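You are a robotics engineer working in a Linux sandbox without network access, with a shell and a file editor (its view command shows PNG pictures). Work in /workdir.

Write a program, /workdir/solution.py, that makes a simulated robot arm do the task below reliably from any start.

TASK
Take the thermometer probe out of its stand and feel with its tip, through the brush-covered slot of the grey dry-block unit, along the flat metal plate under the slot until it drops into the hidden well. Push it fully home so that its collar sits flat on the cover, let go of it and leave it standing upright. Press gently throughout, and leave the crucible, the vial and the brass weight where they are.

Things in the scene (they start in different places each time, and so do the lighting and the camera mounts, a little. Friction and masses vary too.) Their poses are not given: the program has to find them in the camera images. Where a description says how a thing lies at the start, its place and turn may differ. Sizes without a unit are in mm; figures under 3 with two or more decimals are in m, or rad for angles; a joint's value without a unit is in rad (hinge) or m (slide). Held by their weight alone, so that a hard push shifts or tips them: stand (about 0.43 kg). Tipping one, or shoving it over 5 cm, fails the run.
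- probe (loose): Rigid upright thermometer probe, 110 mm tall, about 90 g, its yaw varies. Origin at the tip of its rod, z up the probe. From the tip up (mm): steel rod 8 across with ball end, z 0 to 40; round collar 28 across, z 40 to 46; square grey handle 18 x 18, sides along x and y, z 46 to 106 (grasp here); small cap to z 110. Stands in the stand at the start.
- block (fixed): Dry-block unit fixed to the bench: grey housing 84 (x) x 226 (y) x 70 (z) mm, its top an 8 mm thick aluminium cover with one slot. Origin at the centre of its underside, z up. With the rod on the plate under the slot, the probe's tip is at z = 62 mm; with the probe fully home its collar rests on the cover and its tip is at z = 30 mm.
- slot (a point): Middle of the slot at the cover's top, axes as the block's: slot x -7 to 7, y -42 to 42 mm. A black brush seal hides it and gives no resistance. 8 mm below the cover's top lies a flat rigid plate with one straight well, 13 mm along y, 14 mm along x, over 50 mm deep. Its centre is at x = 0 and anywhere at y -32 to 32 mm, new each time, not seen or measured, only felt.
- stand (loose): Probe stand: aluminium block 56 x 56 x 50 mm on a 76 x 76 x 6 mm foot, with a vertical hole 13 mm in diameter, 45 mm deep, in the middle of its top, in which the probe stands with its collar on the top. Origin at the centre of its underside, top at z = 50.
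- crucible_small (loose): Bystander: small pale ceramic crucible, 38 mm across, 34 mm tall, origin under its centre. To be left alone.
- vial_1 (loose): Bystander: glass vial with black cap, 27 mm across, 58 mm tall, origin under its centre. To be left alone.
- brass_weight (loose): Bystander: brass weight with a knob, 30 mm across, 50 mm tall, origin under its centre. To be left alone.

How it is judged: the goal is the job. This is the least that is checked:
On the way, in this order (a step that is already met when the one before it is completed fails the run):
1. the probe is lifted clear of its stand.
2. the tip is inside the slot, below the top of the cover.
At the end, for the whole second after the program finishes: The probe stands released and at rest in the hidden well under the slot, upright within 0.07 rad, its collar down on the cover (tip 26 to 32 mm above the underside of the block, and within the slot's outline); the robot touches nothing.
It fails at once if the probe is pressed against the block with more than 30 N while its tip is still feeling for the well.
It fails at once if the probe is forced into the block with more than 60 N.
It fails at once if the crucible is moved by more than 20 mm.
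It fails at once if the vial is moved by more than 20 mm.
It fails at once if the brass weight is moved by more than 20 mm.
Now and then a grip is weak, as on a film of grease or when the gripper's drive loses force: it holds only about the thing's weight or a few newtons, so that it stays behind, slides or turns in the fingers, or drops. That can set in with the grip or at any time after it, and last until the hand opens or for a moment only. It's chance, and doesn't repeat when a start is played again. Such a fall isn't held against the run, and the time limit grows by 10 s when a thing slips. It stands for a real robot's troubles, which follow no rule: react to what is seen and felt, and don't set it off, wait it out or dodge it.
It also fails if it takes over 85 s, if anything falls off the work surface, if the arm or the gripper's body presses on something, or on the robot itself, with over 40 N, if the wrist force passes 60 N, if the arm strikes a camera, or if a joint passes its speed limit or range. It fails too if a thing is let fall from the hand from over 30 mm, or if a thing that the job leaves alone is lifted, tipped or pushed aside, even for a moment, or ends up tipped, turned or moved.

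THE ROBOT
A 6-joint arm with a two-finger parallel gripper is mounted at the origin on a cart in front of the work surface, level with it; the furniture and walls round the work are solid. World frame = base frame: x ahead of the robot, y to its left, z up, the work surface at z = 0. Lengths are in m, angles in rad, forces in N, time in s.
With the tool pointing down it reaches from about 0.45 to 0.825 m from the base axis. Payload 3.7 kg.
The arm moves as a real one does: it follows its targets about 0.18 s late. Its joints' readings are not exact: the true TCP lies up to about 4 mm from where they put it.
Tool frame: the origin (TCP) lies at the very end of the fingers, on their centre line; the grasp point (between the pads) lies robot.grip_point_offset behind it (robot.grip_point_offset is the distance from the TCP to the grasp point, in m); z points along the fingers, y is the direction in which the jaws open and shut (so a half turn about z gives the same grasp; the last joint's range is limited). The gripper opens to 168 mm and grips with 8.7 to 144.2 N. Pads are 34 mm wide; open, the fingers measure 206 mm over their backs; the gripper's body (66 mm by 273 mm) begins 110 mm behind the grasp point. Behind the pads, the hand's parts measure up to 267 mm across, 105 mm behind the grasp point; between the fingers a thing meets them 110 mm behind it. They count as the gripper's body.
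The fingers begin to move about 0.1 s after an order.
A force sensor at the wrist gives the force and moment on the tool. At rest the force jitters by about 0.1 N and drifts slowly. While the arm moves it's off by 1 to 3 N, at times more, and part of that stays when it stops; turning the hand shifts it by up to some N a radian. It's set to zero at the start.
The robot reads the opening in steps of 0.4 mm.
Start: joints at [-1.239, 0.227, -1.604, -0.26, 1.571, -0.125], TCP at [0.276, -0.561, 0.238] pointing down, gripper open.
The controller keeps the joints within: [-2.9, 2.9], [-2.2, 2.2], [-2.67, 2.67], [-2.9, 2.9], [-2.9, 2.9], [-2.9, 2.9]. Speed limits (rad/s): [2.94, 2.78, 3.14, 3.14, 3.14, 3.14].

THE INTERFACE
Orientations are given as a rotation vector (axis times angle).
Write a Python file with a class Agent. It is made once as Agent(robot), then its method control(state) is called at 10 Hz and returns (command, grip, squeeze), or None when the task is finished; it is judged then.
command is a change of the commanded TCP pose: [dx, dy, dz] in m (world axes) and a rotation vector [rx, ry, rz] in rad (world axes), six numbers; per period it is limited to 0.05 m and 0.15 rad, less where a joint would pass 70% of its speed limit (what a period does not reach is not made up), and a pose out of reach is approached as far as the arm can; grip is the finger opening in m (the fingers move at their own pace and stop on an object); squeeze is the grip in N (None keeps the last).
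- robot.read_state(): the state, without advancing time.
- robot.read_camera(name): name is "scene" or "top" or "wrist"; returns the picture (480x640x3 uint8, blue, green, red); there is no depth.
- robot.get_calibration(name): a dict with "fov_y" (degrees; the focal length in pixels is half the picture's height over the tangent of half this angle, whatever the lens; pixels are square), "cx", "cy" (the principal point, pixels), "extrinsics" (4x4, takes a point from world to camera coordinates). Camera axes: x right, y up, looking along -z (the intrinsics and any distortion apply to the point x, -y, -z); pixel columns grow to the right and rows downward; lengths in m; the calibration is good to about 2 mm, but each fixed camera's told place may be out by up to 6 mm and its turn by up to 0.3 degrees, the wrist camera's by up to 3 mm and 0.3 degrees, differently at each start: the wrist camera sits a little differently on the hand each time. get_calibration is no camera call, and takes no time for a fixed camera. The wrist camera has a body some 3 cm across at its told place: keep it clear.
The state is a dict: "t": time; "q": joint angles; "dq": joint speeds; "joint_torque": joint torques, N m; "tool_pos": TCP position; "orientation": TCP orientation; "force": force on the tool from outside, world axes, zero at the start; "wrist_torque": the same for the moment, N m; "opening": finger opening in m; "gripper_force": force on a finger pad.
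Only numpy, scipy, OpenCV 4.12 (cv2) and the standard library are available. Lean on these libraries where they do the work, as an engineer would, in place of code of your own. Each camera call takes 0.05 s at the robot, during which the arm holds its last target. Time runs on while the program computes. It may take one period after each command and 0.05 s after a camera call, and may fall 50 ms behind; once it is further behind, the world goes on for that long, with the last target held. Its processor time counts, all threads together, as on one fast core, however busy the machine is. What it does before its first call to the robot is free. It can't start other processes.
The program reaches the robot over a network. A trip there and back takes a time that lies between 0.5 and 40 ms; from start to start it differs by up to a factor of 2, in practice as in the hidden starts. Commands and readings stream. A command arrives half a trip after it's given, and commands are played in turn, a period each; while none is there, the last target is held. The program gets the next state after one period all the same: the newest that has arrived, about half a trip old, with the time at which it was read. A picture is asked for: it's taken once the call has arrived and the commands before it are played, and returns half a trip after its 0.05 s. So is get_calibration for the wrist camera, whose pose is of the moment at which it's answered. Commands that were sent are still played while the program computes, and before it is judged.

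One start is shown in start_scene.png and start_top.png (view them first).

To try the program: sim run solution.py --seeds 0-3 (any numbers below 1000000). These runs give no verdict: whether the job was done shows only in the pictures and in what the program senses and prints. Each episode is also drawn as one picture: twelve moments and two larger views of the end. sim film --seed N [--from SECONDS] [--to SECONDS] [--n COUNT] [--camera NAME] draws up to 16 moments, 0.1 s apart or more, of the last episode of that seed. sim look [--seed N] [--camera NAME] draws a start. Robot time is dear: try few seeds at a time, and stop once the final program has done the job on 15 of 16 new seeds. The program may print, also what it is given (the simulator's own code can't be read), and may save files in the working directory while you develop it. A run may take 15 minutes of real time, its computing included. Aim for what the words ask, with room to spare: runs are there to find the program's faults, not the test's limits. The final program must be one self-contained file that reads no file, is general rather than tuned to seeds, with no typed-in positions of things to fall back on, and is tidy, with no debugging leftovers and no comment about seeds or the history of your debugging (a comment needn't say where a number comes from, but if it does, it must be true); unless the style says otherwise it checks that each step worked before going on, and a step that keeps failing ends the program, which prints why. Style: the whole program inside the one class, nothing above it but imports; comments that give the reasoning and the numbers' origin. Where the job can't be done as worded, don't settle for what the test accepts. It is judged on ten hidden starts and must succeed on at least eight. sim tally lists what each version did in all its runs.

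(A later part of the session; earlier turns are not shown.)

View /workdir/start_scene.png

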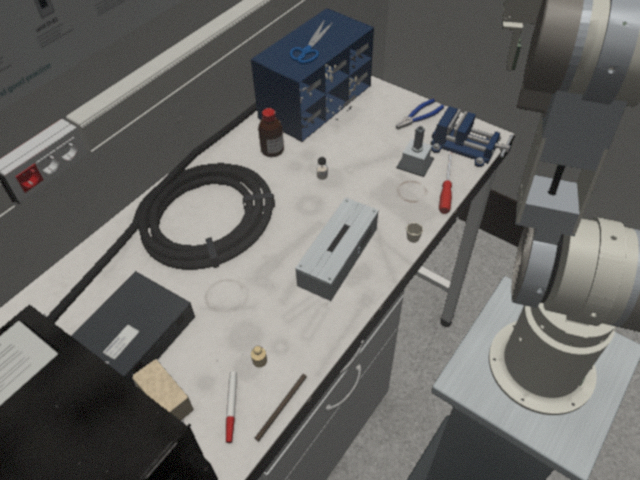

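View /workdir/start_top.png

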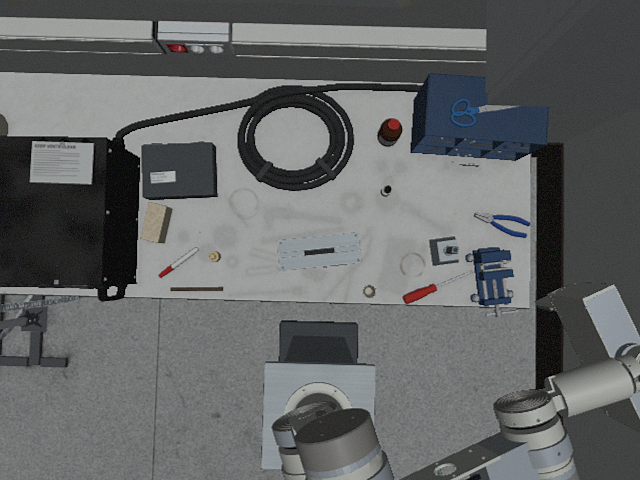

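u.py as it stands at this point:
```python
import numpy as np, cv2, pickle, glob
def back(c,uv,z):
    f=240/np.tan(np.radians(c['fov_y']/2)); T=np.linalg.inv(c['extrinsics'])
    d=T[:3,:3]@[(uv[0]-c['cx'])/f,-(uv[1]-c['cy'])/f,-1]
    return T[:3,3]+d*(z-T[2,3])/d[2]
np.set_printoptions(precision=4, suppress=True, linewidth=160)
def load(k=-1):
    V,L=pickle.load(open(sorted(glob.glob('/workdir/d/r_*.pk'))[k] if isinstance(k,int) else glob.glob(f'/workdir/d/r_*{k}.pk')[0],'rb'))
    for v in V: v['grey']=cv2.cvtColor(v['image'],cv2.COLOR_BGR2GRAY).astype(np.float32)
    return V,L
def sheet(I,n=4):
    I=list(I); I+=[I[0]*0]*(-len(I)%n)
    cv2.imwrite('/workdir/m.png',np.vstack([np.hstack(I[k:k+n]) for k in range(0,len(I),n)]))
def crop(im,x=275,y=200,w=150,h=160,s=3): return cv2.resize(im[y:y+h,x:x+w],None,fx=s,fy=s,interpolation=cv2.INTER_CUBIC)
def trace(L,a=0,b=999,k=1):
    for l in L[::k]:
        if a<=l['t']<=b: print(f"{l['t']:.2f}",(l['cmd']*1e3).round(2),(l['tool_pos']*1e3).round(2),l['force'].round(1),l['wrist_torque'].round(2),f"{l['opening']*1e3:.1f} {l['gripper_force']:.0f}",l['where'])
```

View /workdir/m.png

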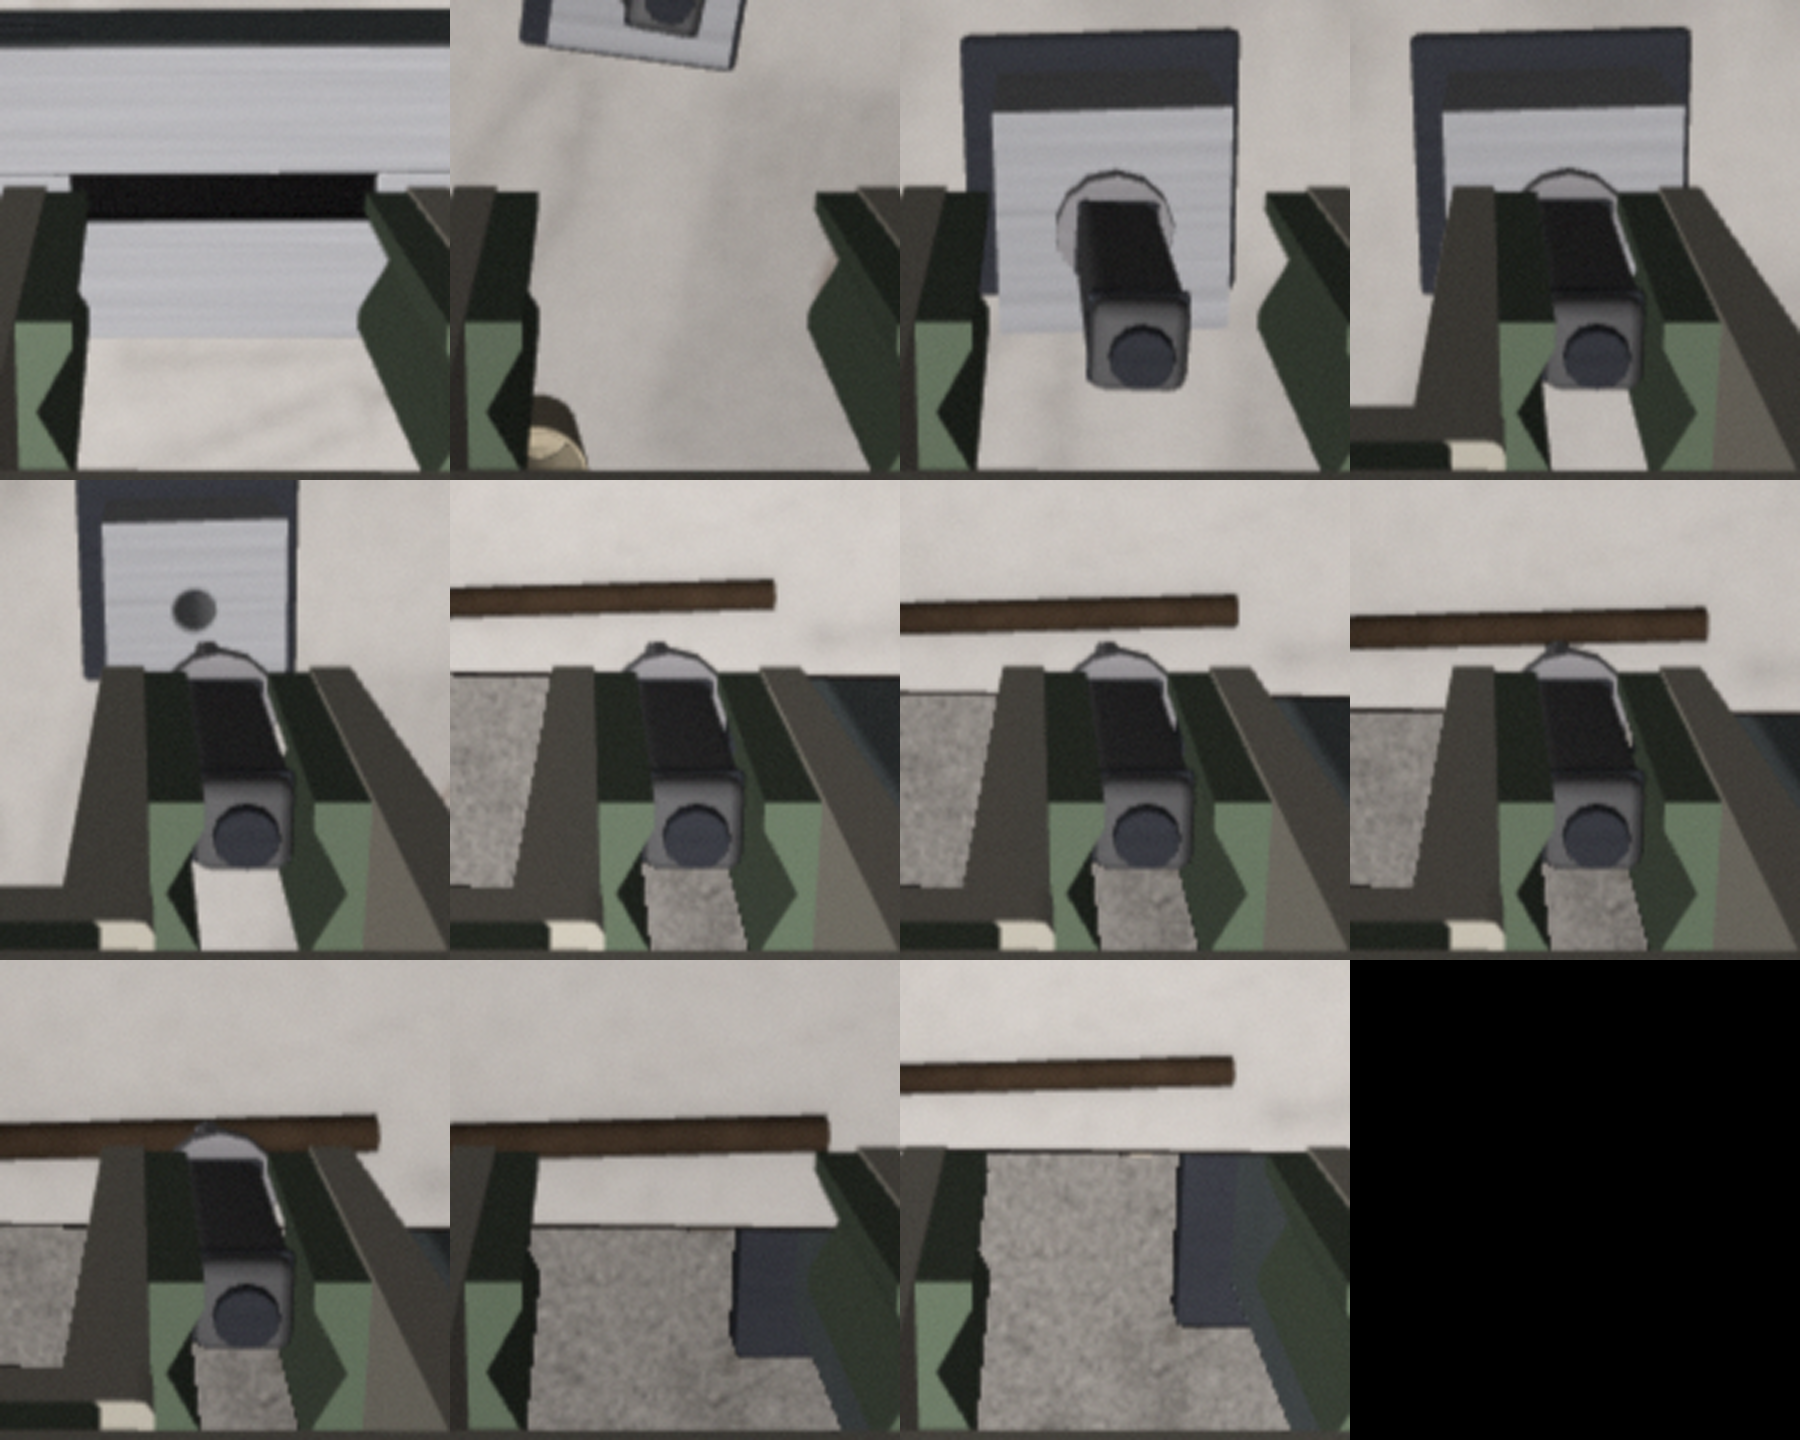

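```bash
cd /workdir; cat >> u.py <<'E'
def agent():
    import importlib, solution
    class Rb:
        def read_state(s): return dict(tool_pos=np.zeros(3),orientation=np.zeros(3),force=np.zeros(3),t=0,opening=.1)
    return solution.Agent(Rb())
def draw(A,v,solids,pose,x=275,y=200,w=150,h=160,s=6):
    im=crop(v['image'],x,y,w,h,s); im=np.uint8(255*(im/255.)**.6)
    for S in solids:
        uv=(A.project(v,A.place(S,np.array(pose)))-[x,y]+.5)*s-.5
        cv2.polylines(im,[cv2.convexHull(np.int32(uv))],True,(0,0,255),1)
    return im
def cyl(d,z0,z1): return np.array([[d/2*np.cos(t),d/2*np.sin(t),z] for z in (z0,z1) for t in np.arange(24)*np.pi/12])
E
python3 -c "
from u import *
V,L=load(); A=agent(); trace(L,8.6,10.5)
S=[A.handle,A.box(.018,.018,.106,.106),cyl(.028,.04,.046),cyl(.013,.11,.11)]
p=[.5626,-.156,.01,0,0,-.1598]
for i in (2,3):
  print(A.fit(V[i],A.box(.076,.076,0,.006),[.5626,-.156,0,0,0,-.12],[0,1,5]))
  print(A.fit(V[i],A.box(.076,.076,0,.006),[.5626,-.156,0,0,0,-.12],[0,1,2,5]))
sheet([draw(A,V[2],S,p,290,130,110,110,8),draw(A,V[3],S,p,290,235,110,110,8),draw(A,V[3],S,[ 0.5562, -0.1564, -0.0051,0,0,-.19],290,235,110,110,8),draw(A,V[6],[],p,290,235,110,110,8)],2)"
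```

View /workdir/m.png

```text
8.60 [ 562.65 -155.95   68.  ] [ 563.01 -156.22   69.16] [ 0.2  0.1 -0.4] [ 0.02  0.03 -0.  ] 59.8 0 hold
8.70 [ 562.65 -155.95   68.  ] [ 562.86 -156.16   68.83] [ 0.1  0.  -0.2] [ 0.01  0.02 -0.01] 52.7 0 hold
8.80 [ 562.65 -155.95   68.  ] [ 562.8  -156.13   68.67] [ 0.1 -0.  -0.2] [ 0.01  0.02 -0.  ] 38.1 0 hold
8.90 [ 562.65 -155.95   68.  ] [ 562.78 -156.12   68.62] [ 0.3  0.1 -0.3] [0.   0.02 0.01] 22.4 0 hold
9.00 [ 562.65 -155.95   68.  ] [ 562.78 -156.13   68.61] [0.2 0.2 0.1] [0.01 0.04 0.01] 17.6 60 hold
9.10 [ 562.65 -155.95   68.  ] [ 562.78 -156.12   68.61] [0.2 0.2 0.4] [ 0.01  0.04 -0.01] 17.6 60 hold
9.20 [ 562.65 -155.95   68.  ] [ 562.78 -156.13   68.6 ] [-0.   0.2  0.9] [0.01 0.06 0.01] 17.6 60 hold
9.30 [ 562.65 -155.95   68.  ] [ 562.79 -156.13   68.6 ] [-0.2  0.2  0.9] [0.05 0.14 0.  ] 17.6 60 hold
9.40 [ 562.65 -155.95   68.  ] [ 562.8  -156.13   68.6 ] [-0.3  0.3  1.3] [0.05 0.14 0.01] 17.6 60 hold
9.50 [ 562.65 -155.95   68.  ] [ 562.8  -156.13   68.6 ] [-0.2  0.4  1.3] [0.06 0.16 0.  ] 17.6 60 hold
9.68 [ 562.65 -155.95   71.04] [ 562.81 -156.13   68.6 ] [-0.3  0.4  1.7] [0.06 0.17 0.01] 17.6 60 move
9.78 [ 562.65 -155.95   79.72] [ 562.02 -155.8    68.64] [ 0.2 -0.2 -1.2] [-0.03 -0.07 -0.  ] 17.6 60 move
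9.88 [ 562.65 -155.95   92.69] [ 560.54 -155.17   71.82] [-0.3  0.4 -4.1] [0.03 0.05 0.  ] 18.0 21 move
9.98 [ 562.65 -155.95  108.  ] [ 561.38 -155.53   82.15] [-0.2  0.2 -1.7] [-0.01  0.    0.  ] 18.0 18 move
10.08 [ 562.65 -155.95  123.31] [ 562.29 -155.91   96.17] [-0.1  0.  -1.5] [-0.    0.01  0.  ] 18.0 18 move
10.18 [ 562.65 -155.95  136.28] [ 562.79 -156.12  111.33] [-0.8 -0.7 -1.7] [ 0.    0.01 -0.  ] 18.0 18 move
10.28 [ 562.65 -155.95  144.96] [ 563.21 -156.31  126.04] [ 0.2 -0.2 -0.8] [ 0.01  0.02 -0.01] 18.0 18 move
10.38 [ 562.65 -155.95  148.  ] [ 563.54 -156.45  138.17] [-0.5  0.7  0.1] [ 0.01  0.02 -0.  ] 18.0 18 move
10.48 [ 562.65 -155.95  148.  ] [ 563.62 -156.48  145.6 ] [-0.5  0.3 -0.3] [ 0.02  0.01 -0.01] 18.0 18 move/hold
(array([ 0.5619, -0.1559,  0.    ,  0.    ,  0.    , -0.1327]), np.float64(0.9261744966442953))
(array([ 0.5616, -0.156 , -0.0032,  0.    ,  0.    , -0.1324]), np.float64(1.0))
(array([ 0.5616, -0.1557,  0.    ,  0.    ,  0.    , -0.1371]), np.float64(0.5454545454545454))
(array([ 0.5608, -0.1561, -0.0046,  0.    ,  0.    , -0.1315]), np.float64(0.6896551724137931))
```

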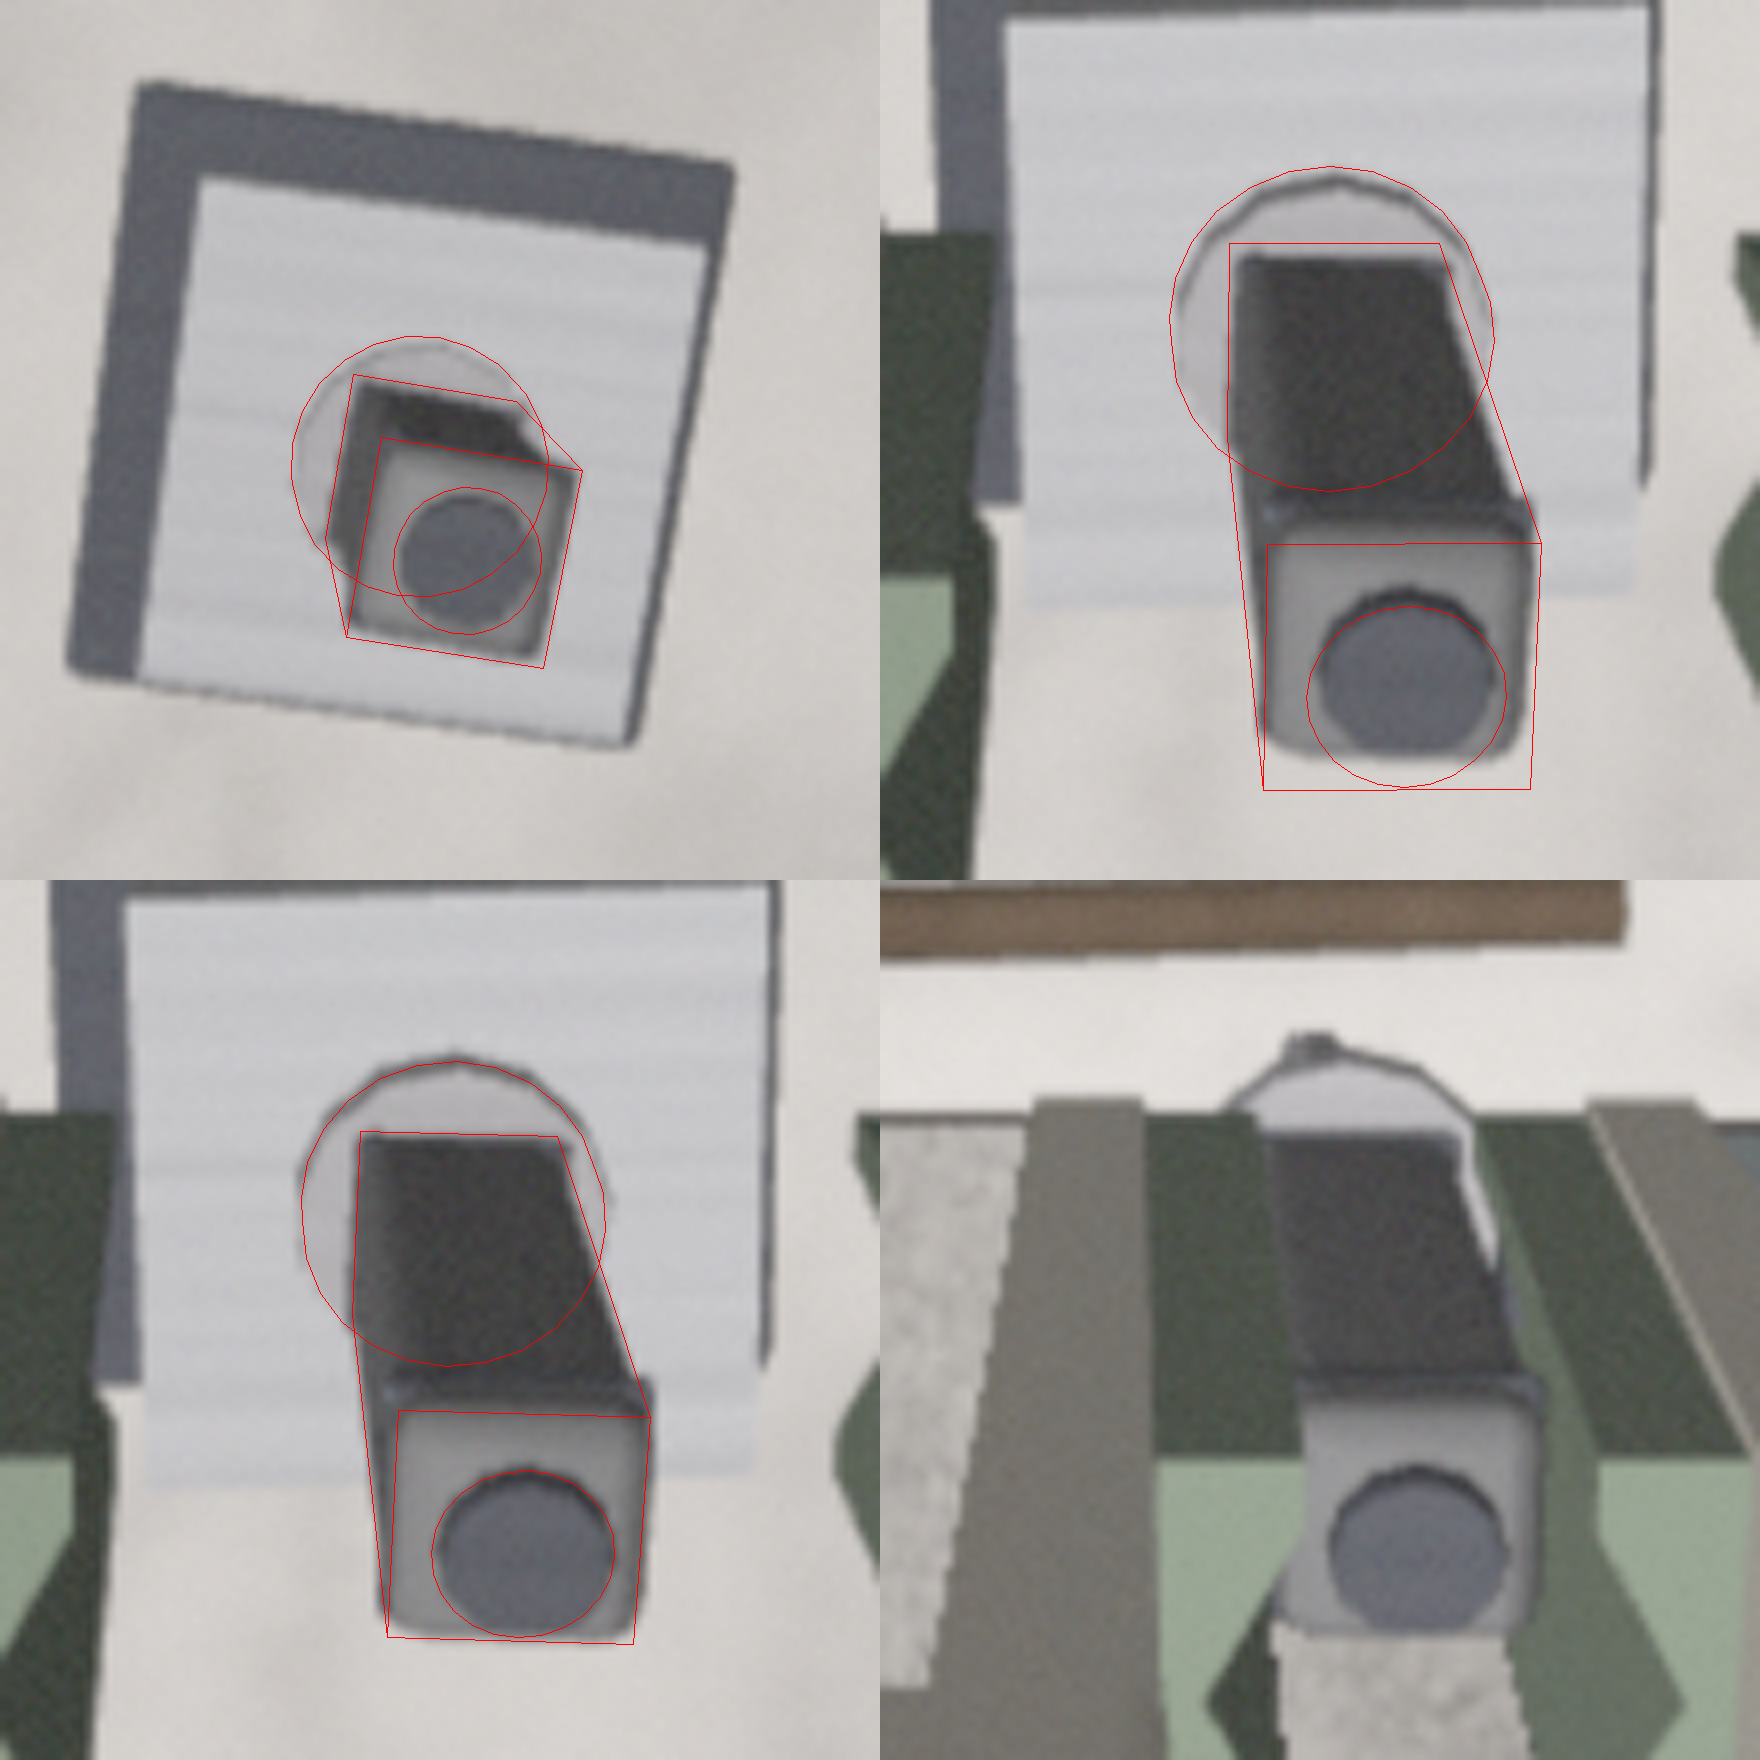

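```bash
cd /workdir; cat > t1.py <<'E'
from u import *
import time
from scipy.optimize import least_squares
from scipy.spatial.transform import Rotation
V,L=load(); A=agent()
def rbox(w,z0,z1,r):
    return np.array([[x*(w/2-(0 if k==0 else r*.6)),y*(w/2-(0 if k==1 else r*.6)),z+s*(0 if k==2 else r*.6)] for z,s in((z0,1),(z1,-1)) for x in(-1,1) for y in(-1,1) for k in range(3)])
for g in (1,2.2):
  for v in V: v['grey']=255*(cv2.cvtColor(v['image'],cv2.COLOR_BGR2GRAY).astype(np.float32)/255)**g
  print(g)
  for i in (2,3):
    print(' foot',A.fit(V[i],A.box(.076,.076,0,.006),[.5616,-.156,-.003,0,0,-.13],[0,1,2,5]))
    for r in (1e-5,.002,.003):
      print('  ',r,A.fit(V[i],rbox(.018,.046,.106,r),[.5616,-.156,.007,0,0,-.14],[0,1,2,5]))
    for d in (.012,.013): print('  cap',A.fit(V[i],cyl(d,.106,.11),[.5616,-.156,.007,0,0,-.14],[0,1,2]))
print(V[3]['image'][262:335,345]); print(V[3]['image'][319,325:365,1])
print([l['q'] for l in L if abs(l['t']-36)<.1])
E
python3 t1.py | head -40;  python3 t1.py | tail -3
```

```text
1
 foot (array([ 0.5616, -0.156 , -0.0032,  0.    ,  0.    , -0.1325]), np.float64(1.0))
   1e-05 (array([ 0.5608, -0.1569, -0.0016,  0.    ,  0.    , -0.1715]), np.float64(0.9245283018867925))
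   0.002 (array([ 0.5616, -0.1565,  0.0038,  0.    ,  0.    , -0.1755]), np.float64(0.9591836734693877))
   0.003 (array([ 0.5621, -0.1562,  0.0074,  0.    ,  0.    , -0.1749]), np.float64(0.9375))
  cap (array([ 0.5674, -0.1539,  0.0489,  0.    ,  0.    , -0.14  ]), np.float64(0.7083333333333334))
  cap (array([ 0.5646, -0.1554,  0.0316,  0.    ,  0.    , -0.14  ]), np.float64(0.7083333333333334))
 foot (array([ 0.5608, -0.1561, -0.0045,  0.    ,  0.    , -0.1313]), np.float64(0.6896551724137931))
   1e-05 (array([ 0.5561, -0.1564, -0.0054,  0.    ,  0.    , -0.1976]), np.float64(0.8111111111111111))
   0.002 (array([ 0.5585, -0.1563, -0.0001,  0.    ,  0.    , -0.1963]), np.float64(0.9302325581395349))
   0.003 (array([ 0.5598, -0.1563,  0.003 ,  0.    ,  0.    , -0.1921]), np.float64(0.9294117647058824))
  cap (array([ 0.5608, -0.1565,  0.0062,  0.    ,  0.    , -0.14  ]), np.float64(0.6538461538461539))
  cap (array([ 0.5537, -0.1569, -0.0071,  0.    ,  0.    , -0.14  ]), np.float64(0.6538461538461539))
2.2
 foot (array([ 0.5618, -0.1559, -0.0014,  0.    ,  0.    , -0.1332]), np.float64(1.0))
   1e-05 (array([ 0.5616, -0.1565,  0.0027,  0.    ,  0.    , -0.1786]), np.float64(0.9272727272727272))
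   0.002 (array([ 0.5625, -0.156 ,  0.0092,  0.    ,  0.    , -0.1784]), np.float64(0.8979591836734694))
   0.003 (array([ 0.5627, -0.1559,  0.0114,  0.    ,  0.    , -0.1796]), np.float64(0.8979591836734694))
  cap (array([ 0.5681, -0.1534,  0.0539,  0.    ,  0.    , -0.14  ]), np.float64(0.5833333333333334))
  cap (array([ 0.5655, -0.1548,  0.0377,  0.    ,  0.    , -0.14  ]), np.float64(0.5833333333333334))
 foot (array([ 0.5612, -0.156 , -0.0033,  0.    ,  0.    , -0.1344]), np.float64(0.6590909090909091))
   1e-05 (array([ 0.5576, -0.1563, -0.0022,  0.    ,  0.    , -0.1759]), np.float64(0.8111111111111111))
   0.002 (array([ 0.5599, -0.1562,  0.003 ,  0.    ,  0.    , -0.1776]), np.float64(0.9090909090909091))
   0.003 (array([ 0.5611, -0.1562,  0.0056,  0.    ,  0.    , -0.1814]), np.float64(0.9411764705882353))
  cap (array([ 0.5698, -0.157 ,  0.0226,  0.    ,  0.    , -0.14  ]), np.float64(0.5384615384615384))
  cap (array([ 0.5649, -0.1574,  0.0134,  0.    ,  0.    , -0.14  ]), np.float64(0.5))
[[144 141 145]
 [141 138 140]
 [142 137 142]
 [141 137 140]
 [115 112 115]
 [ 44  44  42]
 [ 26  26  25]
 [ 25  23  23]
 [ 26  24  28]
 [ 24  23  25]
 [ 26  25  26]
 [ 27  25  27]
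 [ 26  26  28]
 [ 25  24  25]
[176 174 174 172 171 169 171 170 168 172 173 165  88  57  75  90  92  93  92  67  48  49  51  53  54  52  54  53  53  53  52  51  54  51  52  52  52  55  51
  51]
[array([ 0.5871,  0.1237, -2.3061, -0.8599,  1.5701,  0.5765]), array([ 0.5871,  0.1243, -2.3063, -0.8607,  1.5701,  0.5765])]
```

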